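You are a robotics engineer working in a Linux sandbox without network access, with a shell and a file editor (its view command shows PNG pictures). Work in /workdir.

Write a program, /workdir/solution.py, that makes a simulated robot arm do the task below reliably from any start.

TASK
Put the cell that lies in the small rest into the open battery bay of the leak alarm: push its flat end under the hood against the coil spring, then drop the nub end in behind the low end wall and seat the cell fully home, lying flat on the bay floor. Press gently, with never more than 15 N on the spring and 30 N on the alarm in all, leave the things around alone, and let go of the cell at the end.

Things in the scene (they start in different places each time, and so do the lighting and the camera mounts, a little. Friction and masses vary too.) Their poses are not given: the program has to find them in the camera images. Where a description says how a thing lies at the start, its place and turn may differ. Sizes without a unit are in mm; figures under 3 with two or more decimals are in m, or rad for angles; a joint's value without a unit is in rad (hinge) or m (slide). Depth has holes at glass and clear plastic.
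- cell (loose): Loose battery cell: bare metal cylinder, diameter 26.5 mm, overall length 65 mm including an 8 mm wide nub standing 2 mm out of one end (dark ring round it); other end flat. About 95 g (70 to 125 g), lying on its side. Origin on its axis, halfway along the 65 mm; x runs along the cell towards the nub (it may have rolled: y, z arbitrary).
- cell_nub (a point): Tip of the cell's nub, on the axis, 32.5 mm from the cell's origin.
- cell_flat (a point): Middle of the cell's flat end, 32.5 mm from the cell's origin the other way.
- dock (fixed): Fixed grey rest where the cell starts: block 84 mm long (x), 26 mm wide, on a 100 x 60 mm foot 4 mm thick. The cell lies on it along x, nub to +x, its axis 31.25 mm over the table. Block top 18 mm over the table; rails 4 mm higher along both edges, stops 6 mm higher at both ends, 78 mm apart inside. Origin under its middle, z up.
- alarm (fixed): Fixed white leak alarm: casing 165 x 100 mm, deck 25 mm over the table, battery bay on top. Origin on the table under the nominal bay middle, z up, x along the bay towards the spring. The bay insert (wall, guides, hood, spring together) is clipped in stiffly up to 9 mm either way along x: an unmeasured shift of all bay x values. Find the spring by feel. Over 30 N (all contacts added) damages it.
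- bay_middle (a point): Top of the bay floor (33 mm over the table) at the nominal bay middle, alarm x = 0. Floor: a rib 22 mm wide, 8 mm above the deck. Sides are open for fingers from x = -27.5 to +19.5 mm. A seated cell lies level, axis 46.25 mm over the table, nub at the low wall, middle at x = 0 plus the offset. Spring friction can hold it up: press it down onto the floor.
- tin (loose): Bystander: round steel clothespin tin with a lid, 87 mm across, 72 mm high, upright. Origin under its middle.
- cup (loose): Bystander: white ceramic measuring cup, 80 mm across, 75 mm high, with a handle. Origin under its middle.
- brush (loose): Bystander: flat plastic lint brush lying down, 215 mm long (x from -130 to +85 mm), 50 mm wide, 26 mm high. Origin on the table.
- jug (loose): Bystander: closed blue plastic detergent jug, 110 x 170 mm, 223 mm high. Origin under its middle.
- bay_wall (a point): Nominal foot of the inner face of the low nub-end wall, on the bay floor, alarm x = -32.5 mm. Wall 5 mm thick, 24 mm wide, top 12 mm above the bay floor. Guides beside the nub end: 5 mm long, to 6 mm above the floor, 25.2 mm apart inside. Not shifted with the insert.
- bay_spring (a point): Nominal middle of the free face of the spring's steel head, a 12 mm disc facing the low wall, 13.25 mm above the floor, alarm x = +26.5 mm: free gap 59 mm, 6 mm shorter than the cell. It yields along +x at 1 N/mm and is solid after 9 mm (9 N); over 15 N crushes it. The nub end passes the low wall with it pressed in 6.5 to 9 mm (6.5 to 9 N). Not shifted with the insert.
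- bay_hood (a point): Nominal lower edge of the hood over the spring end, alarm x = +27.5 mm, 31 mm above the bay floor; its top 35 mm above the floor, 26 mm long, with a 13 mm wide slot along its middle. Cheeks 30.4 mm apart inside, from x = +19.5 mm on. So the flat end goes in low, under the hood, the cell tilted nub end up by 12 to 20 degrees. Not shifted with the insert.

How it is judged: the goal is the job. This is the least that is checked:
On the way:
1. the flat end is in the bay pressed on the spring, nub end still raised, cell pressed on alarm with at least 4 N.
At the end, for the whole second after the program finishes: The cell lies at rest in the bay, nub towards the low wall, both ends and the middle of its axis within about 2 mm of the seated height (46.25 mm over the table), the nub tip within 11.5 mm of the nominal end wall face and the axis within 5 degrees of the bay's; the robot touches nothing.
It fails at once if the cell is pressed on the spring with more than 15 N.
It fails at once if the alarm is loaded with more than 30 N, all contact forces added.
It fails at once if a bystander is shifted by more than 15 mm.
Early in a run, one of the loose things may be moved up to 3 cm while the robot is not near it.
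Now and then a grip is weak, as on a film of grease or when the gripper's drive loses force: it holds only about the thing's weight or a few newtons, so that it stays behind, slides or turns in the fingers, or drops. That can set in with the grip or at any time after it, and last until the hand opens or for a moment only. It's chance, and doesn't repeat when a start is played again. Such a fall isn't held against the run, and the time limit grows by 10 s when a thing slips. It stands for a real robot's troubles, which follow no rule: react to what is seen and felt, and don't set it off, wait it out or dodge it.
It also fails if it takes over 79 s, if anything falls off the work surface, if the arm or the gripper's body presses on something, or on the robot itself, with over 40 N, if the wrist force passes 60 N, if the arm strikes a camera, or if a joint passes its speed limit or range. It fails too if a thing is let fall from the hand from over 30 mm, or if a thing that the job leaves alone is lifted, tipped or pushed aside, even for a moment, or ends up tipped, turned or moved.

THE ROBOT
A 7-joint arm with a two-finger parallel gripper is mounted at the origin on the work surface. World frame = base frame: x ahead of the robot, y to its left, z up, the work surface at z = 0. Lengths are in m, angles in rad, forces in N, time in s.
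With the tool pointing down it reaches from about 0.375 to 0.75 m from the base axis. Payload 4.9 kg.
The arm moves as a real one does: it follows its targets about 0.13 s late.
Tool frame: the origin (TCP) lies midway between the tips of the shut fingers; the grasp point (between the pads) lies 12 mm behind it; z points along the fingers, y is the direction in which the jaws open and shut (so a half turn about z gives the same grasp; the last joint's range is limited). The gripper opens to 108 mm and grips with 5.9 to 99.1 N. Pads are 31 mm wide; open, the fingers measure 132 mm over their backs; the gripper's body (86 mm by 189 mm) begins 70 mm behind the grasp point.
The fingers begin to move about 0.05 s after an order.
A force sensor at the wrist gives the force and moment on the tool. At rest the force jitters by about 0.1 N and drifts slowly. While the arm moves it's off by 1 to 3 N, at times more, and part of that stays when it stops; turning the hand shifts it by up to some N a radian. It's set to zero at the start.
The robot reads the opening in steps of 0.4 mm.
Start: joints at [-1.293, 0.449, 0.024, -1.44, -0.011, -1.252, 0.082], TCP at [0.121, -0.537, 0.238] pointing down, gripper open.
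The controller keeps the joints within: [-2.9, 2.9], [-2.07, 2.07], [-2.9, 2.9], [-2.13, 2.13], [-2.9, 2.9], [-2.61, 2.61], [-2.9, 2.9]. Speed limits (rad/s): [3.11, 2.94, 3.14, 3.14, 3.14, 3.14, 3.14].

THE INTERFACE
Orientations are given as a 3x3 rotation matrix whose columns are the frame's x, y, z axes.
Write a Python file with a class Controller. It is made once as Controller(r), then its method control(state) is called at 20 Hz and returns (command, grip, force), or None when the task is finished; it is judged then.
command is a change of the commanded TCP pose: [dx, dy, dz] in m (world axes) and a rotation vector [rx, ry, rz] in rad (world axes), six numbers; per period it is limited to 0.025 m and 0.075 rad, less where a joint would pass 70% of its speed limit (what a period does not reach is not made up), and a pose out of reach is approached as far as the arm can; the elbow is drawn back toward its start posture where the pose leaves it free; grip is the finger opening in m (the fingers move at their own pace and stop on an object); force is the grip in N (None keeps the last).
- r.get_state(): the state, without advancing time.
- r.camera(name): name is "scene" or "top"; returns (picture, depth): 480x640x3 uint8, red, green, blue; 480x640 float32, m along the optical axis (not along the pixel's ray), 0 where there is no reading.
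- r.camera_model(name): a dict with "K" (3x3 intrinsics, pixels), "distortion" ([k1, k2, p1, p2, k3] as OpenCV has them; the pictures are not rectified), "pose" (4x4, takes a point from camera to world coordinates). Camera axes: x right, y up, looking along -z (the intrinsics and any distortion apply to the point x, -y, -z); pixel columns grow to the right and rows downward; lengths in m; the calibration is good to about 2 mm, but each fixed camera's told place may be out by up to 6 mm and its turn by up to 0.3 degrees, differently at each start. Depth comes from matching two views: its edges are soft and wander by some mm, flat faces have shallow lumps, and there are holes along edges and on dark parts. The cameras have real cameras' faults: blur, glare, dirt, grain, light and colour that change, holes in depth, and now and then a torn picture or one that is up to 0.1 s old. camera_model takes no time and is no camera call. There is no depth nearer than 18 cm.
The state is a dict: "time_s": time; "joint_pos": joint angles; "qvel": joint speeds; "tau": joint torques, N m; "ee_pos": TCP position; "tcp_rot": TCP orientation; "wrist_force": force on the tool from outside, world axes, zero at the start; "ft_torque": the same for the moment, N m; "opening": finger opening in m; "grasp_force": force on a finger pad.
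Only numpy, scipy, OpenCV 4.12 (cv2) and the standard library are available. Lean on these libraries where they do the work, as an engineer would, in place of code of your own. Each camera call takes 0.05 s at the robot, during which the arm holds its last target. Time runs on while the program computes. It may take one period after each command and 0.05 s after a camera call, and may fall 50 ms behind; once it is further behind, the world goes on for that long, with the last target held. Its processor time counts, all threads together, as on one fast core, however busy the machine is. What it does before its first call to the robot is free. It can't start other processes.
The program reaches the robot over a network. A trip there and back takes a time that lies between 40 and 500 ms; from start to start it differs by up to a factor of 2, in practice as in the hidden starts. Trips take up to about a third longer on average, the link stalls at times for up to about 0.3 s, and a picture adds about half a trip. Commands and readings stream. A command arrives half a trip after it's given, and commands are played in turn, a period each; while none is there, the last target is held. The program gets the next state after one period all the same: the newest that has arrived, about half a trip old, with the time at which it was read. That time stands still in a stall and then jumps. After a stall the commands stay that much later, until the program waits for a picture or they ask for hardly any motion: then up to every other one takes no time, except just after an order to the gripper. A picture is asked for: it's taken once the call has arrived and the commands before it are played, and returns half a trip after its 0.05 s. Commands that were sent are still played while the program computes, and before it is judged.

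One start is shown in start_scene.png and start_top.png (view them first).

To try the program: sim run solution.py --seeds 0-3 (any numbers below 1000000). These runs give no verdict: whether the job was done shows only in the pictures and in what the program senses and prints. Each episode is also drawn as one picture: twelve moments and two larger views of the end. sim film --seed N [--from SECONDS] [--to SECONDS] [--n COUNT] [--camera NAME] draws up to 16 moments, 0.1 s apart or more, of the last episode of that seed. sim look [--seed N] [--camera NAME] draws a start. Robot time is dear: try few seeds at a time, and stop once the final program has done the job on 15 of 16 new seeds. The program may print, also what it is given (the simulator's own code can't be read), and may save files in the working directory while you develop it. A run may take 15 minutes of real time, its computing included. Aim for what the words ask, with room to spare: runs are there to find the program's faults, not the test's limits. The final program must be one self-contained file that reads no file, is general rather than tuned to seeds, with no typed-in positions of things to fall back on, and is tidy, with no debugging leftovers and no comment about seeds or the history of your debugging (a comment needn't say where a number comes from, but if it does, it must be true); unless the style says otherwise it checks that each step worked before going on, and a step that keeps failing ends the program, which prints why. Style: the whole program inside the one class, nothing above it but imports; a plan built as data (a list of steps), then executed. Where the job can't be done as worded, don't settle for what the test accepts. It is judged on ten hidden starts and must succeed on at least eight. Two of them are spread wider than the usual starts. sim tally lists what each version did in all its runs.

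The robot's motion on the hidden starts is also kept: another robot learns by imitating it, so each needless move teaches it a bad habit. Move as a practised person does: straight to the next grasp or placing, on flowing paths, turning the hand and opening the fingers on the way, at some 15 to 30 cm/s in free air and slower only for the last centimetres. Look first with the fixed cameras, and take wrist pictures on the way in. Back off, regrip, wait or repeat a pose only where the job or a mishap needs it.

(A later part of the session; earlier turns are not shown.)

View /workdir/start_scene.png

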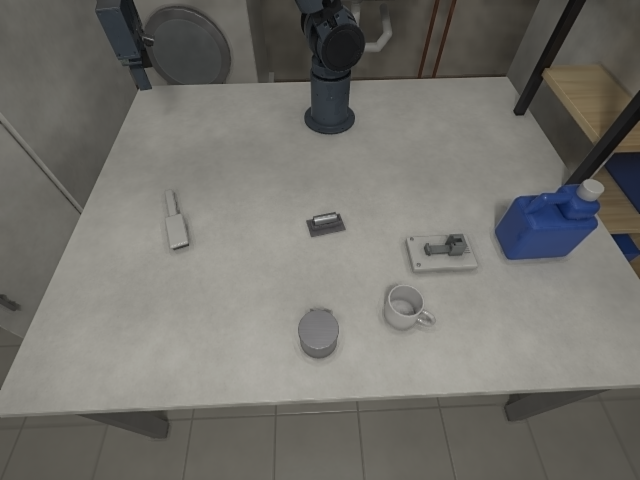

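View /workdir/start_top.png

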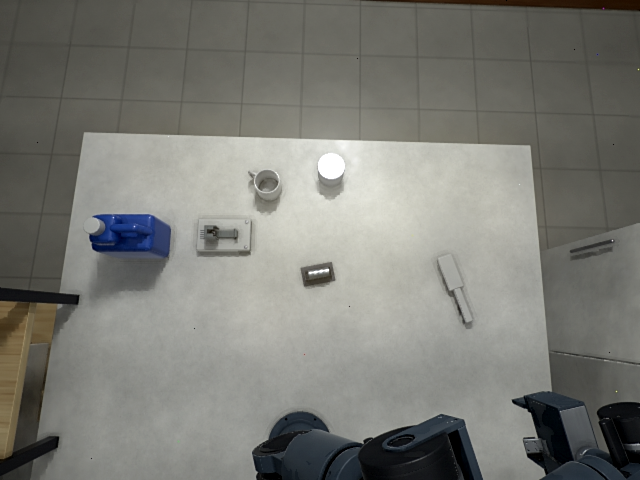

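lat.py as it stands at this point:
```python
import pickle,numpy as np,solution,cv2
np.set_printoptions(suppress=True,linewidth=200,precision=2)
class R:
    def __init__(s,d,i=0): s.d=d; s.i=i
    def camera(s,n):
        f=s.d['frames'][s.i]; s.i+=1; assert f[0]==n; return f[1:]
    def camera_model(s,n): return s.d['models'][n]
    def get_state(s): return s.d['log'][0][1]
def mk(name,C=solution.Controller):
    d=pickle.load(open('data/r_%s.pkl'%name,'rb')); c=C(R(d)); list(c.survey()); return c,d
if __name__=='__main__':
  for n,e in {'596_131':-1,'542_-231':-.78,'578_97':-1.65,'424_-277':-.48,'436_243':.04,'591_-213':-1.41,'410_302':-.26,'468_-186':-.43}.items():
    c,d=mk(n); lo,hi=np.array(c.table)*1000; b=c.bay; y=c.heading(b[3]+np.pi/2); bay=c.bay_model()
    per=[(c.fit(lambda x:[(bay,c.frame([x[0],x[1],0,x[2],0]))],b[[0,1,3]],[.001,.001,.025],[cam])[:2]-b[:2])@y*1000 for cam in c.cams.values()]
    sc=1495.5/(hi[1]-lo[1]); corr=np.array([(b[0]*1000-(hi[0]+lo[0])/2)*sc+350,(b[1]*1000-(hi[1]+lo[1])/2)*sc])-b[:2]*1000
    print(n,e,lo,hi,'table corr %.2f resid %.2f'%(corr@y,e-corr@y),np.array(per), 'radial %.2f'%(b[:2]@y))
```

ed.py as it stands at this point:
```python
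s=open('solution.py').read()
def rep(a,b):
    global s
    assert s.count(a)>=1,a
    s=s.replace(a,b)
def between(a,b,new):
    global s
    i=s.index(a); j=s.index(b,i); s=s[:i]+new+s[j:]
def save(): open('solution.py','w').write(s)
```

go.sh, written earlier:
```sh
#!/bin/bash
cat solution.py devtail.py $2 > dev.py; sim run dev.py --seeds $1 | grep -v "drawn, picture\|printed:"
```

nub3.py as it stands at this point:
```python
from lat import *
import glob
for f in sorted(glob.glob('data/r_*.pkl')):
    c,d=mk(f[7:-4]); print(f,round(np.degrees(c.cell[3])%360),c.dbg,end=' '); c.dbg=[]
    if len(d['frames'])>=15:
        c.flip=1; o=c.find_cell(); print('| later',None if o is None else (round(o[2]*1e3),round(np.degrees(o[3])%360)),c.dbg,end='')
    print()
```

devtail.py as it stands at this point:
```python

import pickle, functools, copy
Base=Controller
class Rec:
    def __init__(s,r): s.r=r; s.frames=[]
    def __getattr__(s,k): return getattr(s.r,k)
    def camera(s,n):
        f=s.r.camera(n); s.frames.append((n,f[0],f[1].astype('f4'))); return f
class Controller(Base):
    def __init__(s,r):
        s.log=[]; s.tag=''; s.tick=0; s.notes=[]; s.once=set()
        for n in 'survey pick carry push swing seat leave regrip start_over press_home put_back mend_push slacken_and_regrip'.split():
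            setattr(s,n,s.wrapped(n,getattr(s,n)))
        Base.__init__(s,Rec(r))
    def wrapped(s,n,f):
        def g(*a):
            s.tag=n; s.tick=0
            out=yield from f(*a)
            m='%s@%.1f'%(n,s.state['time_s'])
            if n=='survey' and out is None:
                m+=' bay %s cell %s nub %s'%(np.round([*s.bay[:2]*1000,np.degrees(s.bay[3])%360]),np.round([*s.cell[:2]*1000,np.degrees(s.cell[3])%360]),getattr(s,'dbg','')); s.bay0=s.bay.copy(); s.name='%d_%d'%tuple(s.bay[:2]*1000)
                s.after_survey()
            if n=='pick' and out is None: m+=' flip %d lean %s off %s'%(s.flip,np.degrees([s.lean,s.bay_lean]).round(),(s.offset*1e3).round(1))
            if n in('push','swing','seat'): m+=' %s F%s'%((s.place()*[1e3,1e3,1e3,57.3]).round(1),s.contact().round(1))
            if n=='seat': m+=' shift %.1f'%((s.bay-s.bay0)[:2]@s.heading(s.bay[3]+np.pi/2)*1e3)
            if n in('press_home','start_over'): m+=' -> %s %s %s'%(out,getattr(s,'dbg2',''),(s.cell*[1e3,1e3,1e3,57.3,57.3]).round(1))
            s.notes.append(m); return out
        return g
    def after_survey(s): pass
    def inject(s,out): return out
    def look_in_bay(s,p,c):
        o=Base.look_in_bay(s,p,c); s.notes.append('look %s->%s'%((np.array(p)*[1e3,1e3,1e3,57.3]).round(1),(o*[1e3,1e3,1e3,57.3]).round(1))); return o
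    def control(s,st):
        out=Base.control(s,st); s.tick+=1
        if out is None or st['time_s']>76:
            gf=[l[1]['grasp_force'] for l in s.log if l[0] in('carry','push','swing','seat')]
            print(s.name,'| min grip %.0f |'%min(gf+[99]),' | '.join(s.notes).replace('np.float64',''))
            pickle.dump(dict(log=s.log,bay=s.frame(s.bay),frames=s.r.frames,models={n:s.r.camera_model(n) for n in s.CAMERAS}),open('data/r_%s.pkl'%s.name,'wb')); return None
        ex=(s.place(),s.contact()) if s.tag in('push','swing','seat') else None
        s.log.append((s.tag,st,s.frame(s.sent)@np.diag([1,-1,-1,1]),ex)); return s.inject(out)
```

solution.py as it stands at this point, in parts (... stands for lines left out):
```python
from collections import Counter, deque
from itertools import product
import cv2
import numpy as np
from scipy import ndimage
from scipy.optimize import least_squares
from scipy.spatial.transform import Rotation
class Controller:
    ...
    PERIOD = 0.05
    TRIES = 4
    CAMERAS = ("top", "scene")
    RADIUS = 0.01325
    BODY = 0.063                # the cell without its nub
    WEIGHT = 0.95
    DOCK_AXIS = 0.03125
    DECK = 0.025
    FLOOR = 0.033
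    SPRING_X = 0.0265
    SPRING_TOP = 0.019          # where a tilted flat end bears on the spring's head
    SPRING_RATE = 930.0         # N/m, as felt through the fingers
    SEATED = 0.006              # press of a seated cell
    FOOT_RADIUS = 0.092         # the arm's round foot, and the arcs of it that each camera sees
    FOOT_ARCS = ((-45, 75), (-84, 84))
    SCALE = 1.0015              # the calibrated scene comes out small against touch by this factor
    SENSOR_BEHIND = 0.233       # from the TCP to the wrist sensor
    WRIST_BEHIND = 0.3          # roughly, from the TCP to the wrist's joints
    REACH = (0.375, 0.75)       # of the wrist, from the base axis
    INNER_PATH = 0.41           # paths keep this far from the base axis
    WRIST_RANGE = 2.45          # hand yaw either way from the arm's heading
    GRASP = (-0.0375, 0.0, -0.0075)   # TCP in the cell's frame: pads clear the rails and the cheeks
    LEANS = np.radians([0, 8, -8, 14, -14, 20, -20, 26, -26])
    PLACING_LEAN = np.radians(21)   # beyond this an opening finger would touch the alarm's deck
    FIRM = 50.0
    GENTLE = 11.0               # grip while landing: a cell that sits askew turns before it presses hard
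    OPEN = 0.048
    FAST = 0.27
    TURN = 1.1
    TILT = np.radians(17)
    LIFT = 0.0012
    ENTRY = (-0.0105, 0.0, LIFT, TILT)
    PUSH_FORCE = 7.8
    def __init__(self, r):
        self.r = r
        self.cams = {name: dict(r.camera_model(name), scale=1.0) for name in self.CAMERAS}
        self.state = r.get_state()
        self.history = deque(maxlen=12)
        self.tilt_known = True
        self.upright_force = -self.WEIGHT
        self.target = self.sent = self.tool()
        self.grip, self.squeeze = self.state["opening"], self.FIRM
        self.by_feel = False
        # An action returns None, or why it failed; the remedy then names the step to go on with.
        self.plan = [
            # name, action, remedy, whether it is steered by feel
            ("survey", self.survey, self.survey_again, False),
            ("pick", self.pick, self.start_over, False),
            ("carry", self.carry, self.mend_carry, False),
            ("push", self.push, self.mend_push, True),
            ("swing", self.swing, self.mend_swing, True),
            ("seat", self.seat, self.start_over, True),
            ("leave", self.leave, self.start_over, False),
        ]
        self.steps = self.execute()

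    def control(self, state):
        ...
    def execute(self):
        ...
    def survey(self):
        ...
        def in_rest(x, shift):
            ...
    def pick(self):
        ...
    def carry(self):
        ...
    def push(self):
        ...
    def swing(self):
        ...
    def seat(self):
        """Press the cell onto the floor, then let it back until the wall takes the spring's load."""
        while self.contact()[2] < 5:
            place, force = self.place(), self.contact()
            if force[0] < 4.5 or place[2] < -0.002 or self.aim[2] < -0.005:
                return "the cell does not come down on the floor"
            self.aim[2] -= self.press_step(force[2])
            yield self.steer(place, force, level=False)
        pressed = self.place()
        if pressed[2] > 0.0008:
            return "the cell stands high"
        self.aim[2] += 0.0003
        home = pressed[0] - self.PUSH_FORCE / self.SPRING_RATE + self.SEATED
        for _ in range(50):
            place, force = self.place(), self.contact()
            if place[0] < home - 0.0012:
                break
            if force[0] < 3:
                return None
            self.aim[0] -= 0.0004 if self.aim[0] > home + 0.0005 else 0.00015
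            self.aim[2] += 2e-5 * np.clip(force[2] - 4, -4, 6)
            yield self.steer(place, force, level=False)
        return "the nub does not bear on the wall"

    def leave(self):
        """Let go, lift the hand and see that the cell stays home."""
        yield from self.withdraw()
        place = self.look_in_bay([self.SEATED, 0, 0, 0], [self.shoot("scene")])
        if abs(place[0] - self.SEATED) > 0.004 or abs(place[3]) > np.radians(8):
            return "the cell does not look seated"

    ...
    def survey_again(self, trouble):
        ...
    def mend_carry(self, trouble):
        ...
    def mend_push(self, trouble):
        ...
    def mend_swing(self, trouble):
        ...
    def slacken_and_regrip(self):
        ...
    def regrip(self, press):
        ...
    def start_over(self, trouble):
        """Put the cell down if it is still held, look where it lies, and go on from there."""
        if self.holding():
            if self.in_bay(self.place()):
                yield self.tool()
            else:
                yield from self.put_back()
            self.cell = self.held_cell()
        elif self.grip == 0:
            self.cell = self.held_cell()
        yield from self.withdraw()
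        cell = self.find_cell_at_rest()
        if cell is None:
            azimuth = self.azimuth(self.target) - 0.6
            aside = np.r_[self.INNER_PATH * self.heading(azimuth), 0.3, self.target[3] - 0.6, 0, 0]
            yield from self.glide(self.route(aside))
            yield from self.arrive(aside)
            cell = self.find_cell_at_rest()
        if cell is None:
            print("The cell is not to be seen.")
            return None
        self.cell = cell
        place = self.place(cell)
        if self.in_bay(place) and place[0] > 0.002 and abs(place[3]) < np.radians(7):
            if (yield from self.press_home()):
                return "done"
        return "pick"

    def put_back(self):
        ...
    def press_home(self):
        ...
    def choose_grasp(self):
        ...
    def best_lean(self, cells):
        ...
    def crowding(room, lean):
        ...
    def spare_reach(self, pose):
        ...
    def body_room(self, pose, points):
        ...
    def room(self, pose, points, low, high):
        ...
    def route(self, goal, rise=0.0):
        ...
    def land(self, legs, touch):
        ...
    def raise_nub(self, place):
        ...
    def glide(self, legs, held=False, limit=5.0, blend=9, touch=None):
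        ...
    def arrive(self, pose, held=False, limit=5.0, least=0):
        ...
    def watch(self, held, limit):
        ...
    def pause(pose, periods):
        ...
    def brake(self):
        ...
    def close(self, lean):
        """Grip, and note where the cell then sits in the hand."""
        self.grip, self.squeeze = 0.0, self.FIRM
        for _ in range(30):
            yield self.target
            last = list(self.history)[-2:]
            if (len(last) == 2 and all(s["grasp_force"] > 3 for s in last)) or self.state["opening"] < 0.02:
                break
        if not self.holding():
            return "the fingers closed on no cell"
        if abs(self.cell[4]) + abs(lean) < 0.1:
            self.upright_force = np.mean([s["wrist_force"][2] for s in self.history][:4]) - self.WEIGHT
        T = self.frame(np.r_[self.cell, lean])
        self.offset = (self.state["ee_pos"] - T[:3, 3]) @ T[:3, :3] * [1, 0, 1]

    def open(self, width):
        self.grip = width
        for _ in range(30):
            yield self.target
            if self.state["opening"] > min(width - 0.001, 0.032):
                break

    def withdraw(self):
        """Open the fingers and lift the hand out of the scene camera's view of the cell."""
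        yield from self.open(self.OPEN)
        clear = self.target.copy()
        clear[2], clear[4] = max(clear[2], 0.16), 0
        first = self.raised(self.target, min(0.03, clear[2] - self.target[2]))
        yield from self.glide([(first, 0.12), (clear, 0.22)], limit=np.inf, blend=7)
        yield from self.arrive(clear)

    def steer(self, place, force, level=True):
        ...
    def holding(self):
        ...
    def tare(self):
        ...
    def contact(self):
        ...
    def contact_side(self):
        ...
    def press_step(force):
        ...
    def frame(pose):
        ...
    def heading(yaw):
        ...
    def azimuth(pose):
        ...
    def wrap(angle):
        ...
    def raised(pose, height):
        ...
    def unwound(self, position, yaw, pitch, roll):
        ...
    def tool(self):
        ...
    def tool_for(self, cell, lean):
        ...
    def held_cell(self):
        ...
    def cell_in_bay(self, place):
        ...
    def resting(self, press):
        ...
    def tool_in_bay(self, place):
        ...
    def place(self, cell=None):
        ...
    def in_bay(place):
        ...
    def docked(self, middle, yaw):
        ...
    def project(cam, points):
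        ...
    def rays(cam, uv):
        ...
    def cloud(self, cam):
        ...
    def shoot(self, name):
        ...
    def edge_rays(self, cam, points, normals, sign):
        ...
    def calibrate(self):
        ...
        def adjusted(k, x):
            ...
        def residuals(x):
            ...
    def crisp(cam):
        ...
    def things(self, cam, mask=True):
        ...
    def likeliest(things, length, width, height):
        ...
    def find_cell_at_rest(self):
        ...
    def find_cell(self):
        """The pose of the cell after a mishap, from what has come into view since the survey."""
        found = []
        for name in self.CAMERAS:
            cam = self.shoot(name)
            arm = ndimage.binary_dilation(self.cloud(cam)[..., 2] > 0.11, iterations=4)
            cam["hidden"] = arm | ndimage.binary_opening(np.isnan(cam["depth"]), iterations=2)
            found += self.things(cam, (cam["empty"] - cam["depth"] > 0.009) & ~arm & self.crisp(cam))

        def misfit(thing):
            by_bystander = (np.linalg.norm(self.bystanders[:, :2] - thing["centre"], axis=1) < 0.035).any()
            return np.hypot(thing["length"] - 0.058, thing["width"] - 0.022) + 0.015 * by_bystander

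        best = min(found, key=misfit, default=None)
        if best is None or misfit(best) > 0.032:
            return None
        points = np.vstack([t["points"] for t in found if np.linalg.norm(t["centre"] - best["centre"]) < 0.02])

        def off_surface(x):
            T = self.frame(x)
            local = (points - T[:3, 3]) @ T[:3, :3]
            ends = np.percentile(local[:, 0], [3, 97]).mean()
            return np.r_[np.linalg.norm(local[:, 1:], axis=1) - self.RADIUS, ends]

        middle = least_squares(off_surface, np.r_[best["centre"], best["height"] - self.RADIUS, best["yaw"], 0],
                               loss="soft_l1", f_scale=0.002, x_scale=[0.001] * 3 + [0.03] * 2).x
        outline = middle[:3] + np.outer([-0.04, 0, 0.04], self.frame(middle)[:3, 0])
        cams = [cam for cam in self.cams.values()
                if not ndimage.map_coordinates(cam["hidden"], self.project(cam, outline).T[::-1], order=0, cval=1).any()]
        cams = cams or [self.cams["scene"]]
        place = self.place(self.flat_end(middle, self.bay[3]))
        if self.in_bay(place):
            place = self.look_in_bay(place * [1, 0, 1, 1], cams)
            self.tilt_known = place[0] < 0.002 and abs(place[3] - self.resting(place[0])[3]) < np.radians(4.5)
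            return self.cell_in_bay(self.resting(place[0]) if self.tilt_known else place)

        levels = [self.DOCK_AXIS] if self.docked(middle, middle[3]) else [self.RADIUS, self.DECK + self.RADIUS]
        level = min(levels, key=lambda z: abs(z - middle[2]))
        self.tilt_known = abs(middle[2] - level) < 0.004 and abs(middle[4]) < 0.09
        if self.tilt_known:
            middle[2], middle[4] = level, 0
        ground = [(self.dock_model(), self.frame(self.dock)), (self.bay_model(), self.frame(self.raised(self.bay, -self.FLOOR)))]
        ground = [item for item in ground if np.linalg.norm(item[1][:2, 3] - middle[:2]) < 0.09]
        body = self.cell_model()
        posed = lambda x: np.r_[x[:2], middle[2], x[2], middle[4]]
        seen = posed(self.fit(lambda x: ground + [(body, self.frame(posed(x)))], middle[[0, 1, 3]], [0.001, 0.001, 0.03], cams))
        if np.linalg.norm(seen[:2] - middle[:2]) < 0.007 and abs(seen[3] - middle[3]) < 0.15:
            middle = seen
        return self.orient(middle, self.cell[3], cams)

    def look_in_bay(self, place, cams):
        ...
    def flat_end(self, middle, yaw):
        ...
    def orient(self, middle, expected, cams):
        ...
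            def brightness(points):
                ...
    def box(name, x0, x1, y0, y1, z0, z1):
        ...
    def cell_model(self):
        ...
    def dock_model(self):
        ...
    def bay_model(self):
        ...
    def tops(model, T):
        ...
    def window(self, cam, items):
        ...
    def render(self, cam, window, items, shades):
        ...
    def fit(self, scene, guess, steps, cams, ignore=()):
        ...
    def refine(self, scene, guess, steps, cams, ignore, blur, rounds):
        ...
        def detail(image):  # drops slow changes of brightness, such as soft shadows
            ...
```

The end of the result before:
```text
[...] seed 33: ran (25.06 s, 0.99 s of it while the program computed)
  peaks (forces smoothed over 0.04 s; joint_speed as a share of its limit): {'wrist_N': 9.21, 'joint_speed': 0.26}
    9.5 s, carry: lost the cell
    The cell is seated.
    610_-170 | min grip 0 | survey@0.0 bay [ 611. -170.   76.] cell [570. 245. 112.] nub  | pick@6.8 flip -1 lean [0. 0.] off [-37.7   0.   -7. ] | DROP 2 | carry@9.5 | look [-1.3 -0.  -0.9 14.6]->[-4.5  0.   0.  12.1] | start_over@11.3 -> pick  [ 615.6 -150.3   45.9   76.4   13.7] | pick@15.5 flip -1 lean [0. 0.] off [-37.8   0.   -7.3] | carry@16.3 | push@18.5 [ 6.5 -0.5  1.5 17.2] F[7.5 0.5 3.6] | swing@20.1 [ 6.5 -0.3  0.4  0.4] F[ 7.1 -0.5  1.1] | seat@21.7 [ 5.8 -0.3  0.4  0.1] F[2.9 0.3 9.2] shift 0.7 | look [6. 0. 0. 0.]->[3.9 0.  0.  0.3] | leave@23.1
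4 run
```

```bash
cd /workdir; python3 pl.py data/r_610_-170.pkl 14.5 23; python3 - <<'E'
from lat import *
c,d=mk('610_-170')
for l in d['log']:
    if l[3] is not None and l[1]['time_s']>18: print(l[0],round(l[1]['time_s'],2),l[3][0]*[1e3,1e3,1e3,57.3],l[3][1],l[1]['wrist_force']@d['bay'][:3,:3],round(l[1]['grasp_force']))
ims=[]
for n in ('610_-170','578_-176','609_-27'):
    c,d=mk(n); c.r.i=len(d['frames'])-3; cam=c.shoot('scene'); T=c.frame(c.bay)
    X,Z=np.meshgrid(np.arange(-.06,.06,.0002),np.arange(.045,-.035,-.0002)); P=np.stack([X,0*X,Z+.013],-1)@T[:3,:3].T+T[:3,3]
    uv=c.project(cam,P).astype('f4'); o=cv2.remap(cam['grey'],uv[...,0],uv[...,1],cv2.INTER_CUBIC); o=(o*120/np.median(o)).clip(0,255).astype('u1')
    o[::6,300-152]=255; ims.append(o)
cv2.imwrite('pics/z2.png',np.hstack(ims))
E
```

View /workdir/pics/z1.png

View /workdir/pics/z2.png

```text
push 18.02 [ 5.85 -0.59  1.88 17.19] [7.39 2.74 0.72] [-6.49  3.12 -0.71] 50
push 18.08 [ 5.9  -0.58  1.83 17.2 ] [7.32 1.97 1.04] [-6.4   2.19 -0.39] 50
push 18.13 [ 5.98 -0.57  1.82 17.2 ] [7.25 1.29 1.22] [-6.37  1.63 -0.21] 50
push 18.18 [ 6.02 -0.55  1.77 17.21] [7.17 1.19 1.77] [-6.43  1.6   0.35] 50
push 18.23 [ 6.08 -0.56  1.72 17.21] [7.22 0.97 2.19] [-6.19  1.04  0.76] 50
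push 18.28 [ 6.12 -0.54  1.65 17.22] [7.22 0.81 2.93] [-6.36  0.65  1.5 ] 50
push 18.33 [ 6.21 -0.55  1.62 17.22] [7.24 0.74 3.26] [-6.53  0.79  1.83] 50
push 18.38 [ 6.29 -0.53  1.58 17.22] [7.29 0.64 3.47] [-6.62  0.82  2.04] 50
push 18.43 [ 6.41 -0.53  1.55 17.23] [7.42 0.59 3.65] [-6.74  0.68  2.23] 50
swing 18.48 [ 6.51 -0.5   1.53 17.23] [7.47 0.54 3.64] [-6.68  0.69  2.22] 50
swing 18.53 [ 6.6  -0.52  1.52 17.23] [7.52 0.47 4.19] [-6.66  0.57  2.76] 50
swing 18.58 [ 6.73 -0.5   1.45 17.23] [7.54 0.36 3.68] [-6.98  0.62  2.26] 50
swing 18.62 [ 6.82 -0.5   1.43 17.23] [7.59 0.32 3.86] [-6.99  0.42  2.44] 50
swing 18.68 [ 6.87 -0.51  1.42 17.23] [7.73 0.17 3.94] [-7.33  0.35  2.51] 50
swing 18.73 [ 7.03 -0.5   1.4  17.22] [7.9  0.26 3.92] [-7.36  0.41  2.5 ] 50
swing 18.77 [ 7.18 -0.51  1.43 17.19] [7.98 0.3  3.68] [-7.34  0.62  2.26] 50
swing 18.82 [ 7.32 -0.48  1.4  17.09] [8.15 0.22 3.94] [-7.9   0.44  2.52] 50
swing 18.88 [ 7.51 -0.48  1.36 16.87] [8.31 0.21 3.91] [-7.45  0.21  2.49] 50
swing 18.93 [ 7.63 -0.47  1.32 16.55] [8.36 0.07 3.85] [-7.44  0.17  2.43] 50
swing 18.98 [ 7.65 -0.46  1.31 16.14] [ 8.34 -0.05  3.69] [-7.61  0.41  2.28] 50
swing 19.02 [ 7.7  -0.44  1.25 15.65] [8.32 0.01 3.7 ] [-7.33  0.36  2.29] 50
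swing 19.07 [ 7.69 -0.46  1.25 15.07] [ 8.3  -0.13  3.27] [-7.79 -0.11  1.86] 50
swing 19.13 [ 7.65 -0.43  1.2  14.31] [ 8.33 -0.15  2.9 ] [-7.56  0.09  1.5 ] 50
swing 19.18 [ 7.64 -0.42  1.18 13.71] [ 8.18 -0.22  2.94] [-7.82  0.08  1.55] 50
swing 19.23 [ 7.6  -0.44  1.14 12.94] [ 8.23 -0.31  2.42] [-7.63 -0.12  1.04] 50
swing 19.28 [ 7.54 -0.44  1.11 11.99] [ 8.21 -0.4   1.96] [-7.5   0.13  0.59] 50
swing 19.32 [ 7.48 -0.4   1.06 11.27] [ 8.2  -0.45  1.75] [-7.8  -0.51  0.38] 50
swing 19.38 [ 7.41 -0.41  1.04 10.38] [ 8.22 -0.56  1.27] [-7.94 -0.71 -0.09] 50
swing 19.43 [ 7.36 -0.39  1.02  9.48] [ 8.2  -0.6   1.29] [-7.32 -0.46 -0.06] 50
swing 19.48 [ 7.27 -0.39  0.98  8.42] [ 8.14 -0.59  1.06] [-7.56 -0.76 -0.28] 50
swing 19.53 [ 7.21 -0.39  0.95  7.51] [ 8.07 -0.61  0.45] [-7.73 -0.27 -0.88] 50
swing 19.58 [ 7.16 -0.38  0.92  6.62] [ 8.07 -0.56  0.44] [-7.52 -0.38 -0.88] 50
swing 19.63 [ 7.06 -0.36  0.85  5.76] [ 8.03 -0.63  0.99] [-7.25 -0.32 -0.33] 50
swing 19.68 [ 6.95 -0.36  0.81  4.93] [ 7.96 -0.49  0.93] [-7.49 -0.62 -0.38] 50
swing 19.73 [ 6.92 -0.38  0.76  4.27] [ 7.98 -0.44  1.38] [-7.64 -0.18  0.08] 50
swing 19.77 [ 6.81 -0.37  0.72  3.53] [ 7.89 -0.3   1.37] [-7.94 -0.28  0.07] 50
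swing 19.82 [ 6.75 -0.38  0.67  2.86] [ 7.82 -0.23  1.81] [-7.77 -0.12  0.52] 50
swing 19.88 [ 6.67 -0.36  0.63  2.25] [ 7.82 -0.11  1.97] [-7.65 -0.08  0.69] 50
swing 19.93 [ 6.61 -0.35  0.6   1.72] [ 7.94 -0.04  2.02] [-7.6   0.1   0.74] 50
swing 19.98 [ 6.55 -0.34  0.52  1.28] [ 8.03 -0.02  1.8 ] [-7.64  0.34  0.53] 50
swing 20.02 [ 6.51 -0.32  0.47  0.92] [ 8.12 -0.09  2.13] [-7.66 -0.14  0.86] 50
swing 20.07 [ 6.46 -0.29  0.44  0.65] [ 8.09 -0.17  1.94] [-7.6  -0.13  0.67] 50
seat 20.13 [ 6.53 -0.29  0.37  0.45] [ 7.08 -0.53  1.09] [-6.55 -0.41 -0.17] 50
seat 20.18 [ 6.65 -0.3   0.35  0.37] [ 7.58 -0.78  2.07] [-7.01 -0.53  0.81] 50
seat 20.23 [ 6.72 -0.28  0.36  0.33] [ 8.31 -0.93  3.04] [-7.57 -0.76  1.77] 50
seat 20.28 [ 6.93 -0.25  0.37  0.3 ] [ 8.82 -1.    2.95] [-8.16 -0.88  1.68] 50
seat 20.33 [ 7.02 -0.24  0.36  0.28] [ 9.11 -0.87  3.46] [-8.34 -0.65  2.2 ] 50
seat 20.38 [ 6.96 -0.23  0.36  0.27] [ 8.63 -0.87  3.61] [-7.86 -0.78  2.35] 50
seat 20.43 [ 6.94 -0.27  0.4   0.26] [ 8.3  -0.79  3.66] [-7.65 -0.69  2.4 ] 50
seat 20.48 [ 6.94 -0.27  0.4   0.25] [ 8.21 -0.76  3.33] [-7.43 -0.65  2.06] 50
seat 20.53 [ 6.97 -0.26  0.39  0.25] [ 8.19 -0.78  2.75] [-7.5  -0.6   1.48] 50
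seat 20.58 [ 6.97 -0.25  0.4   0.25] [ 8.16 -0.74  2.28] [-7.58 -0.45  1.01] 50
seat 20.62 [ 6.99 -0.28  0.44  0.25] [ 8.16 -0.69  2.13] [-7.66 -0.52  0.86] 50
seat 20.68 [ 6.97 -0.27  0.43  0.25] [ 8.1  -0.67  1.42] [-7.81 -0.49  0.15] 50
seat 20.73 [ 6.97 -0.25  0.45  0.25] [ 8.03 -0.63  0.96] [-7.64 -0.46 -0.3 ] 50
seat 20.78 [ 6.97 -0.27  0.43  0.25] [ 8.1  -0.44  1.85] [-7.63 -0.25  0.58] 50
seat 20.83 [ 6.94 -0.26  0.4   0.25] [ 8.17 -0.42  3.22] [-7.49 -0.16  1.96] 50
seat 20.88 [ 6.97 -0.28  0.37  0.25] [ 8.23 -0.3   4.26] [-7.43 -0.06  2.99] 50
seat 20.93 [ 6.96 -0.26  0.33  0.25] [ 8.37 -0.12  5.23] [-7.2   0.12  3.97] 50
seat 20.98 [ 6.95 -0.27  0.31  0.25] [8.43 0.   6.19] [-7.21  0.37  4.93] 50
seat 21.02 [ 6.97 -0.26  0.29  0.25] [8.58 0.21 7.31] [-7.19  0.39  6.05] 50
seat 21.07 [ 6.94 -0.26  0.28  0.26] [8.52 0.12 7.29] [-6.82  0.19  6.03] 50
seat 21.12 [ 6.94 -0.26  0.31  0.25] [ 8.03 -0.03  6.25] [-6.36  0.17  4.99] 50
seat 21.18 [ 6.9  -0.24  0.32  0.24] [ 7.74 -0.33  5.09] [-6.53 -0.21  3.82] 50
seat 21.23 [ 6.86 -0.24  0.34  0.23] [ 7.52 -0.56  3.9 ] [-6.48 -0.43  2.64] 50
seat 21.28 [ 6.8  -0.21  0.34  0.22] [ 7.18 -0.73  3.95] [-6.05 -0.67  2.68] 50
seat 21.32 [ 6.68 -0.22  0.36  0.22] [ 6.72 -0.6   3.65] [-5.59 -0.56  2.38] 50
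seat 21.38 [ 6.55 -0.23  0.37  0.2 ] [ 6.08 -0.5   3.82] [-4.98 -0.42  2.56] 50
seat 21.43 [ 6.4  -0.24  0.37  0.18] [ 5.52 -0.49  4.24] [-4.43 -0.46  2.98] 50
seat 21.48 [ 6.29 -0.24  0.38  0.15] [ 5.18 -0.64  6.08] [-3.68 -0.53  4.82] 50
seat 21.52 [ 6.19 -0.25  0.35  0.11] [ 4.35 -0.29  8.73] [-2.49 -0.18  7.46] 50
seat 21.57 [ 6.02 -0.28  0.35  0.09] [3.64 0.33 9.74] [-1.56  0.45  8.48] 50
seat 21.62 [ 5.9  -0.28  0.36  0.07] [3.26 0.34 9.7 ] [-0.91  0.39  8.44] 50
```

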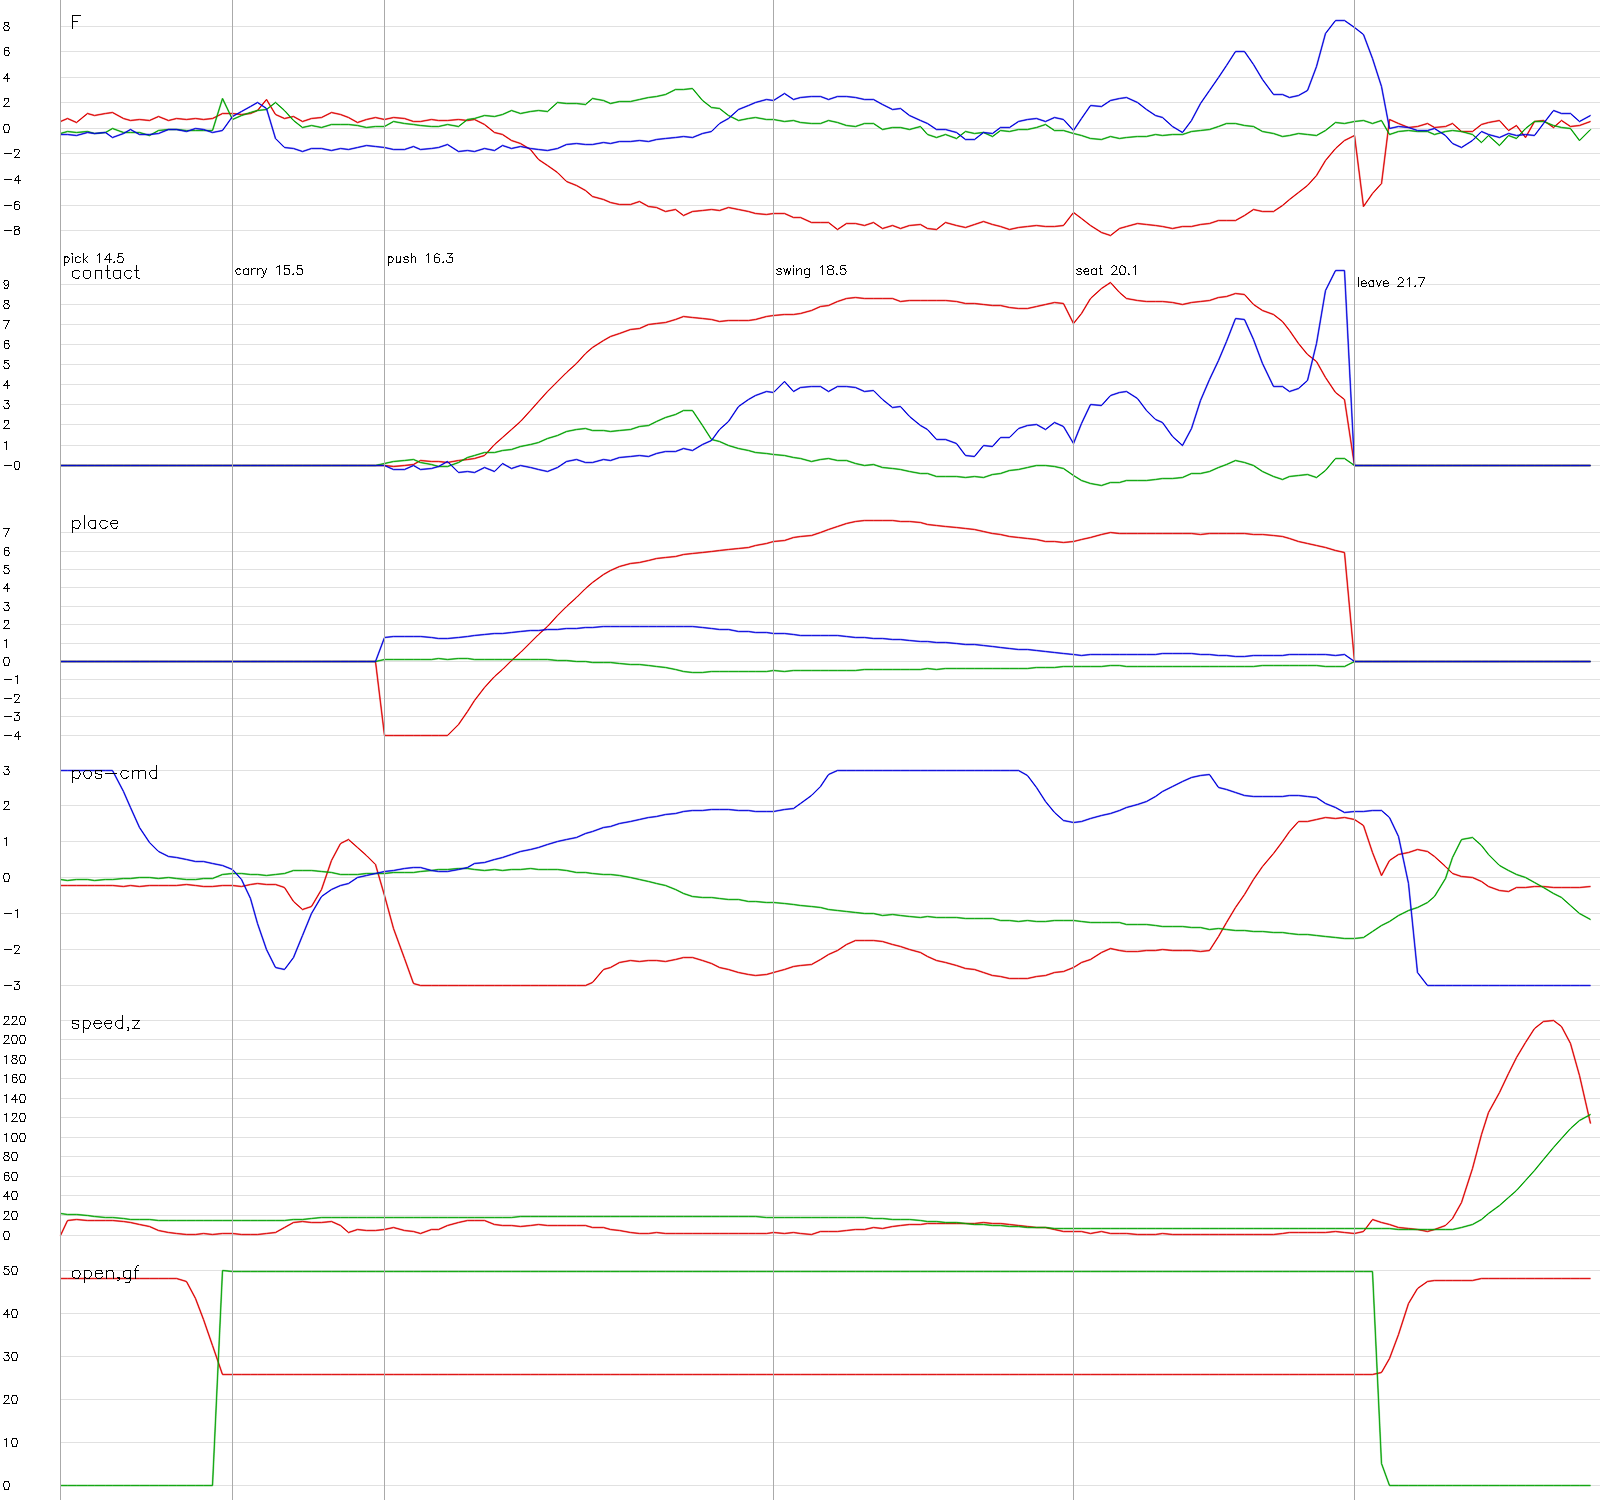

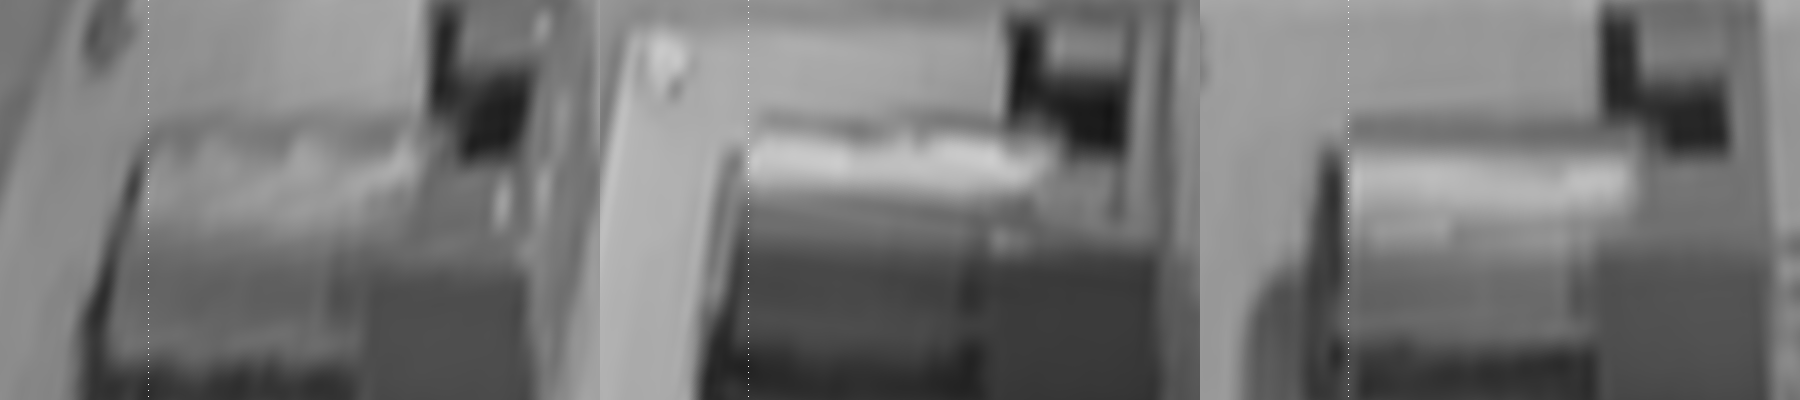

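```bash
cd /workdir; python3 - <<'E'
from ed import *
rep("""            if force[0] < 3:
                return None
""","""            if force[0] < 3:
                self.doubtful |= place[0] > home + 0.0003  # so early a hold may be friction, not the wall
                return None
""")
rep('''        """Let go, lift the hand and see that the cell stays home."""
        yield from self.withdraw()
''','''        """Let go, lift the hand and see that the cell stays home; if in doubt, feel that it does."""
        if self.doubtful:
            yield from self.withdraw(0.1)
            return None if (yield from self.press_home()) else "the cell is not down on the floor"
        yield from self.withdraw()
''')
rep("""        if abs(self.cell[4]) + abs(lean) < 0.1:""","""        self.doubtful = self.in_bay(self.place(self.cell))  # there, the cell's tilt is less sure
        if abs(self.cell[4]) + abs(lean) < 0.1:""")
rep("""    def withdraw(self):
        \"\"\"Open the fingers and lift the hand out of the scene camera's view of the cell.\"\"\"""","""    def withdraw(self, height=0.16):
        \"\"\"Open the fingers and lift the hand, by default out of the scene camera's view of the cell.\"\"\"""")
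rep("max(clear[2], 0.16), 0","max(clear[2], height), 0")
rep("""        self.tilt_known = True
""","""        self.tilt_known, self.doubtful = True, False
""")
rep("""        self.tilt_known = abs(middle[2] - level) < 0.004 and abs(middle[4]) < 0.09
""","""        free = all(np.linalg.norm(self.fixtures[:, :2] - point[:2], axis=1).min() > 0.01 for point in outline)
        self.tilt_known = abs(middle[2] - level) < 0.004 * (1 + free) and abs(middle[4]) < 0.09 * (1 + 2 * free)
""")
rep("""        elif self.grip == 0:
            self.cell = self.held_cell()
""","""        elif self.grip == 0 and self.offset[2] < self.RADIUS:
            self.cell = self.held_cell()
""") if False else None
save()
E
sed -i 's/frames=s.r.frames,/frames=s.r.frames[:15]+s.r.frames[15:][-3:],/' devtail.py
python3 - <<'E'
import pickle,glob,numpy as np
for f in sorted(glob.glob('data/r_*.pkl')):
    try: L=pickle.load(open(f,'rb'))['log']
    except Exception: continue
    S=[l for l in L if l[0]=='seat' and l[3] is not None]
    if len(S)<10: continue
    i=max(k for k in range(len(S)) if k==0 or S[k][1]['time_s']-S[k-1][1]['time_s']>1); S=S[i:]
    p=[l[3][0][0] for l in S if l[3][1][2]>=5]
    if p: print(f[7:-4],round((p[0]-S[-1][3][0][0])*1e3,1),end=' | ')
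E
```

```text
406_204 2.5 | 410_302 2.4 | 424_-277 2.0 | 429_-161 2.5 | 437_244 2.7 | 449_155 2.4 | 458_71 2.7 | 502_-266 2.7 | 512_151 2.6 | 544_-130 2.7 | 559_176 2.7 | 563_131 2.6 | 569_178 2.8 | 578_-176 2.4 | 585_-263 2.5 | 590_203 2.5 | 591_-214 2.5 | 596_131 2.6 | 599_-156 2.5 | 599_110 2.8 | 599_12 2.6 | 609_-27 2.6 | 610_-170 1.1 | 614_158 2.8 | 626_-96 2.6 | 637_-73 2.5 | 638_-99 2.7 | 647_232 2.8 | 659_-165 2.7 |
```

```bash
cd /workdir; sed -i 's/place\[0\] > home + 0.0003  #/place[0] > home + 0.0007  #/' solution.py; cat inj3.py > inj6.py; cat inj5.py >> inj6.py; ./go.sh 0,4 inj3.py; ./go.sh 33,26 inj5.py; sed -n 495,720p solution.py; awk 'length>125' solution.py; grep -n "dbg\|seed" solution.py
```

```text
seed 0: ran (27.32 s, 0.42 s of it while the program computed)
  peaks (forces smoothed over 0.04 s; joint_speed as a share of its limit): {'wrist_N': 11.47, 'joint_speed': 0.47}
    11.6 s, swing: slipped
    The cell is seated.
    512_151 | min grip 8 | CASE ('swing', 6) | survey@0.0 bay [513. 151.  62.] cell [548. -14. 135.] nub  | pick@5.7 flip -1 lean [0. 0.] off [-37.7   0.   -7. ] | carry@8.9 | push@11.1 [ 6.2 -0.1  0.7 17.3] F[ 7.4 -0.3  3.8] | swing@11.6 [ 8.7 -0.4  0.3 16.3] F[ 0.  -0.   1.4] | regrip@15.1 | slacken_and_regrip@15.1 | push@17.1 [ 7.7  0.2  1.2 17.3] F[ 7.5 -0.7  1.6] | swing@18.7 [7.4 0.4 0.5 0.6] F[8.1 1.3 0.7] | seat@20.2 [ 5.1 -0.4  0.4  0.1] F[ 2.7 -0.3 -0.6] shift 0.3 | press_home@25.9 -> True  [524.3 173.3  45.9  62.4  12.6] | leave@25.9
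seed 4: ran (23.41 s, 0.37 s of it while the program computed)
  peaks (forces smoothed over 0.04 s; joint_speed as a share of its limit): {'wrist_N': 14.33, 'joint_speed': 0.26}
    8.8 s, carry: bumped
    The cell is seated.
    579_97 | min grip 11 | CASE ('z', 0.006) | survey@0.0 bay [580.  98.  66.] cell [ 657. -141.   78.] nub  | pick@5.6 flip -1 lean [0. 0.] off [-37.5  -0.  -13. ] | carry@8.8 | regrip@10.6 | push@13.1 [ 7.2 -0.   1.2 17.2] F[7.5 0.1 0.7] | swing@14.7 [7.1 0.2 0.5 0.5] F[8.  1.1 0.6] | seat@16.5 [ 4.6 -0.1  0.4  0. ] F[ 2.5 -1.   1.2] shift 0.1 | press_home@22.0 -> True  [584.8 109.1  45.7  66.1  16.3] | leave@22.0
2 run
seed 33: ran (29.46 s, 1.04 s of it while the program computed)
  peaks (forces smoothed over 0.04 s; joint_speed as a share of its limit): {'wrist_N': 9.65, 'joint_speed': 0.26}
    9.5 s, carry: lost the cell
    The cell is seated.
    610_-170 | min grip 0 | survey@0.0 bay [ 611. -170.   76.] cell [570. 245. 112.] nub  | pick@6.8 flip -1 lean [0. 0.] off [-37.7   0.   -7. ] | DROP 2 | carry@9.5 | look [-0.5 -0.  -0.1 13.2]->[-3.9  0.   0.  12.1] | start_over@11.4 -> pick  [ 615.7 -149.8   45.9   76.4   13.5] | pick@15.7 flip -1 lean [0. 0.] off [-37.8   0.   -7.3] | carry@16.6 | push@18.8 [ 6.8 -0.6  1.5 17.2] F[7.4 0.3 3.8] | swing@20.4 [ 6.8 -0.3  0.4  0.5] F[ 8.1 -0.7  2.1] | seat@22.4 [4.7 0.1 0.4 0. ] F[ 2.8 -1.2  6.8] shift 0.7 | press_home@28.1 -> True  [ 615.7 -149.8   45.9   76.4   13.5] | leave@28.1
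seed 26: ran (26.94 s, 1.0 s of it while the program computed)
  peaks (forces smoothed over 0.04 s; joint_speed as a share of its limit): {'wrist_N': 10.86, 'joint_speed': 0.3}
    8.1 s, carry: lost the cell
    The cell is seated.
    563_131 | min grip 0 | survey@0.0 bay [563. 132. 103.] cell [679. -75.  59.] nub  | pick@6.1 flip -1 lean [0. 0.] off [-37.7  -0.   -7.3] | DROP 3 | carry@8.1 | look [-6.3 -0.  -0.5 15.1]->[-2.9  0.   0.  10.8] | start_over@9.5 -> pick  [558.  153.5  45.9 103.2  13.2] | pick@13.4 flip -1 lean [0. 0.] off [-37.9   0.   -7.3] | carry@14.4 | push@16.4 [ 9.4  0.2  1.3 17.2] F[ 7.5 -0.3  1.4] | swing@18.1 [ 9.  -0.2  0.4  0.4] F[8.  0.6 0.9] | seat@19.8 [ 6.8 -0.2  0.2  0. ] F[2.7 1.1 7.1] shift 0.1 | press_home@25.5 -> True  [558.  153.5  45.9 103.2  13.2] | leave@25.5
2 run
            if trouble:
                return trouble

    def arrive(self, pose, held=False, limit=5.0, least=0):
        """Hold a target until the hand is there, making up for any travel that the arm has lost."""
        for tick in range(60):
            miss = pose - self.tool()
            slack = 1 if tick < 15 else 3
            if tick >= least and np.linalg.norm(miss[:3]) < 0.001 * slack and np.abs(miss[3:]).max() < 0.01 * slack:
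                return None
            if tick in (20, 40) and np.isfinite(limit):
                self.sent = self.sent - np.clip(miss, -0.02, 0.02)
            yield pose
            trouble = yield from self.watch(held, limit)
            if trouble:
                return trouble
        return "the hand does not reach its place"

    def watch(self, held, limit):
        """Name a mishap, if there is one. A bump is a sudden change of force; the hand backs off it."""
        if held and not self.holding():
            self.cell, self.grip = self.held_cell(), self.OPEN
            yield from self.brake()
            return "lost the cell"
        if len(self.history) < 5:
            return None
        forces = np.array([s["wrist_force"] for s in self.history])
        jolt = forces[-1] - np.median(forces, 0)
        speed = np.linalg.norm(self.history[-1]["ee_pos"] - self.history[-3]["ee_pos"]) / (2 * self.PERIOD)
        if np.linalg.norm(jolt) > limit + 25 * speed:
            yield from self.pause(self.tool() + np.r_[0.001 * jolt / np.linalg.norm(jolt), 0, 0, 0], 8)
            self.history.clear()
            return "bumped"

    @staticmethod
    def pause(pose, periods):
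        yield from [pose] * periods

    def brake(self):
        """Run out the present movement over a few periods, but go no lower."""
        step, height = self.last_step, max(self.target[2], self.tool()[2] + 0.004)
        for share in (0.7, 0.4, 0.15):
            pose = self.target + share * step
            yield self.raised(pose, max(0, height - pose[2]))

    def close(self, lean):
        """Grip, and note where the cell then sits in the hand."""
        self.grip, self.squeeze = 0.0, self.FIRM
        for _ in range(30):
            yield self.target
            last = list(self.history)[-2:]
            if (len(last) == 2 and all(s["grasp_force"] > 3 for s in last)) or self.state["opening"] < 0.02:
                break
        if not self.holding():
            return "the fingers closed on no cell"
        self.doubtful = self.in_bay(self.place(self.cell))  # there, the cell's tilt is less sure
        if abs(self.cell[4]) + abs(lean) < 0.1:
            self.upright_force = np.mean([s["wrist_force"][2] for s in self.history][:4]) - self.WEIGHT
        T = self.frame(np.r_[self.cell, lean])
        self.offset = (self.state["ee_pos"] - T[:3, 3]) @ T[:3, :3] * [1, 0, 1]

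    def open(self, width):
        self.grip = width
        for _ in range(30):
            yield self.target
            if self.state["opening"] > min(width - 0.001, 0.032):
                break

    def withdraw(self, height=0.16):
        """Open the fingers and lift the hand, by default out of the scene camera's view of the cell."""
        yield from self.open(self.OPEN)
        clear = self.target.copy()
        clear[2], clear[4] = max(clear[2], height), 0
        first = self.raised(self.target, min(0.03, clear[2] - self.target[2]))
        yield from self.glide([(first, 0.12), (clear, 0.22)], limit=np.inf, blend=7)
        yield from self.arrive(clear)

    def steer(self, place, force, level=True):
        """Tool target for the present aim in the bay, giving way sideways and trimming out the arm's sag."""
        pushed = np.clip(force[1] - np.clip(force[1], -1.2, 1.2), -4, 4)
        self.bay[:2] += 5e-5 * pushed * self.heading(self.bay[3] + np.pi / 2)
        self.trim[1] -= 0.05 * place[1]
        if level:
            self.trim[2] += 0.07 * (self.aim[2] - place[2])
        self.trim = np.clip(self.trim, -0.002, 0.002)
        return self.tool_in_bay(self.aim + self.trim)

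    # ------------------------------------------------------------------ touch

    def holding(self):
        return self.grip == 0 and 0.0235 < self.state["opening"] < 0.029

    def tare(self):
        last = list(self.history)[-4:]
        self.idle = [np.mean([s[key] for s in last], 0) for key in ("wrist_force", "ft_torque")]

    def contact(self):
        """Force on the flat end: [back from the spring, sideways, up].

        The level parts come from the wrist's moment, which is far steadier than its force. The idle
        readings change with the hand's tilt, so they are blended toward those of the upright hand.
        """
        axes = self.frame(self.bay)[:3, :3]
        cell = self.held_cell()
        share = np.sin(cell[4]) / np.sin(self.TILT)
        moment = self.state["ft_torque"] @ axes - self.idle[1] @ axes * [1, share, 1]
        up = self.state["wrist_force"][2] - share * self.idle[0][2] - (1 - share) * self.upright_force
        sensor = self.state["ee_pos"] - self.SENSOR_BEHIND * self.state["tcp_rot"][:, 2]
        arm = (cell[:3] + [0, 0, self.SPRING_TOP - self.RADIUS] - sensor) @ axes
        return np.array([-(moment[1] + arm[0] * up) / arm[2], (arm[1] * up - moment[0]) / arm[2], up])

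    def contact_side(self):
        """How far to the left of the cell's axis the flat end is being held back."""
        force = self.contact()
        twist = (self.state["ft_torque"] - self.idle[1]) @ -self.state["tcp_rot"][:, 2]
        return (twist + self.offset[0] * force[1]) / max(force[0], 1.0)

    @staticmethod
    def press_step(force):
        """How far to go down in one period while pressing: less as the force builds."""
        return 0.00014 * np.clip(1.2 - force / 5.5, 0.25, 1)

    # ------------------------------------------------------------------ poses

    @staticmethod
    def frame(pose):
        """The 4 x 4 frame of a position followed by yaw, pitch and, if given, roll."""
        angles = (*pose[3:], 0.0)[:3]
        (cy, cp, cr), (sy, sp, sr) = np.cos(angles), np.sin(angles)
        return np.array([[cy * cp, cy * sp * sr - sy * cr, cy * sp * cr + sy * sr, pose[0]],
                         [sy * cp, sy * sp * sr + cy * cr, sy * sp * cr - cy * sr, pose[1]],
                         [-sp, cp * sr, cp * cr, pose[2]], [0, 0, 0, 1]])

    @staticmethod
    def heading(yaw):
        return np.array([np.cos(yaw), np.sin(yaw)])

    @staticmethod
    def azimuth(pose):
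        return np.arctan2(pose[1], pose[0])

    @staticmethod
    def wrap(angle):
        return (angle + np.pi) % (2 * np.pi) - np.pi

    @staticmethod
    def raised(pose, height):
        return np.r_[pose[:2], pose[2] + height, pose[3:]]

    def unwound(self, position, yaw, pitch, roll):
        """A tool pose whose yaw lies on the turn that the last joint can make."""
        azimuth = self.azimuth(position)
        return np.r_[position, azimuth + self.wrap(yaw - azimuth), pitch, roll]

    def tool(self):
        upright = Rotation.from_matrix(self.state["tcp_rot"] * [1, -1, -1])
        return self.unwound(self.state["ee_pos"], *upright.as_euler("ZYX"))

    def tool_for(self, cell, lean):
        position = cell[:3] + self.frame(np.r_[cell, lean])[:3, :3] @ self.offset
        return self.unwound(position, cell[3] + np.pi * (self.flip < 0), self.flip * cell[4], self.flip * lean)

    def held_cell(self):
        tool = self.tool()
        hand = np.r_[tool[:3], tool[3] - np.pi * (self.flip < 0), self.flip * tool[4:]]
        return np.r_[tool[:3] - self.frame(hand)[:3, :3] @ self.offset, hand[3:5]]

    def cell_in_bay(self, place):
        press, side, lift, tilt = place
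        z = lift + self.RADIUS * np.cos(tilt)
        x = self.SPRING_X + press - (self.SPRING_TOP - z) * np.tan(tilt) * (z < 0.03)
        return np.r_[(self.frame(self.bay) @ [x, side, z, 1])[:3], self.bay[3], tilt]

    def resting(self, press):
        """The place of a cell that lies with its flat end on the floor and its body on the wall."""
        return np.array([press, 0, 0, np.arctan2(0.012, 0.0543 + 1.09 * press)])

    def tool_in_bay(self, place):
        return self.tool_for(self.cell_in_bay(place), self.bay_lean)

    def place(self, cell=None):
        """The place in the bay of a cell, by default the held one."""
        cell = self.held_cell() if cell is None else cell
        x, side, z, _ = np.linalg.solve(self.frame(self.bay), np.r_[cell[:3], 1])
        tilt = cell[4]
        if abs(self.wrap(cell[3] - self.bay[3])) > 0.25:
            side = np.inf
        return np.array([x - self.SPRING_X + (self.SPRING_TOP - z) * np.tan(tilt), side,
                         z - self.RADIUS * np.cos(tilt), tilt])

    @staticmethod
    def in_bay(place):
        return -0.02 < place[0] < 0.02 and abs(place[1]) < 0.007 and place[2] < 0.009

    def docked(self, middle, yaw):
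        return np.linalg.norm(middle[:2] - self.dock[:2]) < 0.012 and abs(np.sin(yaw - self.dock[3])) < 0.2

    # ------------------------------------------------------------------ cameras

    @staticmethod
    def project(cam, points):
        K, T = cam["K"], cam["pose"]
        p = (points - T[:3, 3]) @ T[:3, :3]
        return np.stack([K[0, 2] - K[0, 0] * p[..., 0] / p[..., 2], K[1, 2] + K[1, 1] * p[..., 1] / p[..., 2]], -1)

    @staticmethod
    def rays(cam, uv):
        K = cam["K"]
        u, v = uv[..., 0], uv[..., 1]
        return np.stack([(u - K[0, 2]) / K[0, 0], (K[1, 2] - v) / K[1, 1], -np.ones(u.shape)], -1)

    def cloud(self, cam):
        """World point of every pixel; NaN where there is no depth."""
        depth = cam["depth"] * cam["scale"]
        v, u = np.indices(depth.shape)
        T = cam["pose"]
        return (self.rays(cam, np.stack([u, v], -1)) * depth[..., None]) @ T[:3, :3].T + T[:3, 3]

    def shoot(self, name):
        """Renew a camera's picture and depth with the median of three frames, which drops a torn one."""
        cam = self.cams[name]
        frames = [self.r.camera(name) for _ in range(3)]
        median = lambda a, b, c: np.maximum(np.minimum(a, b), np.minimum(np.maximum(a, b), c))
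        cam["grey"] = median(*(cv2.cvtColor(rgb, cv2.COLOR_RGB2GRAY) for rgb, _ in frames)).astype(np.float32)
        depth = median(*(depth for _, depth in frames))
        cam["depth"] = np.where(depth > 0, depth, np.nan)
        ground = [(self.dock_model(), self.frame(self.dock)), (self.bay_model(), self.frame(self.raised(self.bay, -self.FLOOR)))]
        seen = posed(self.fit(lambda x: ground + [(body, self.frame(posed(x)))], middle[[0, 1, 3]], [0.001, 0.001, 0.03], cams))
```

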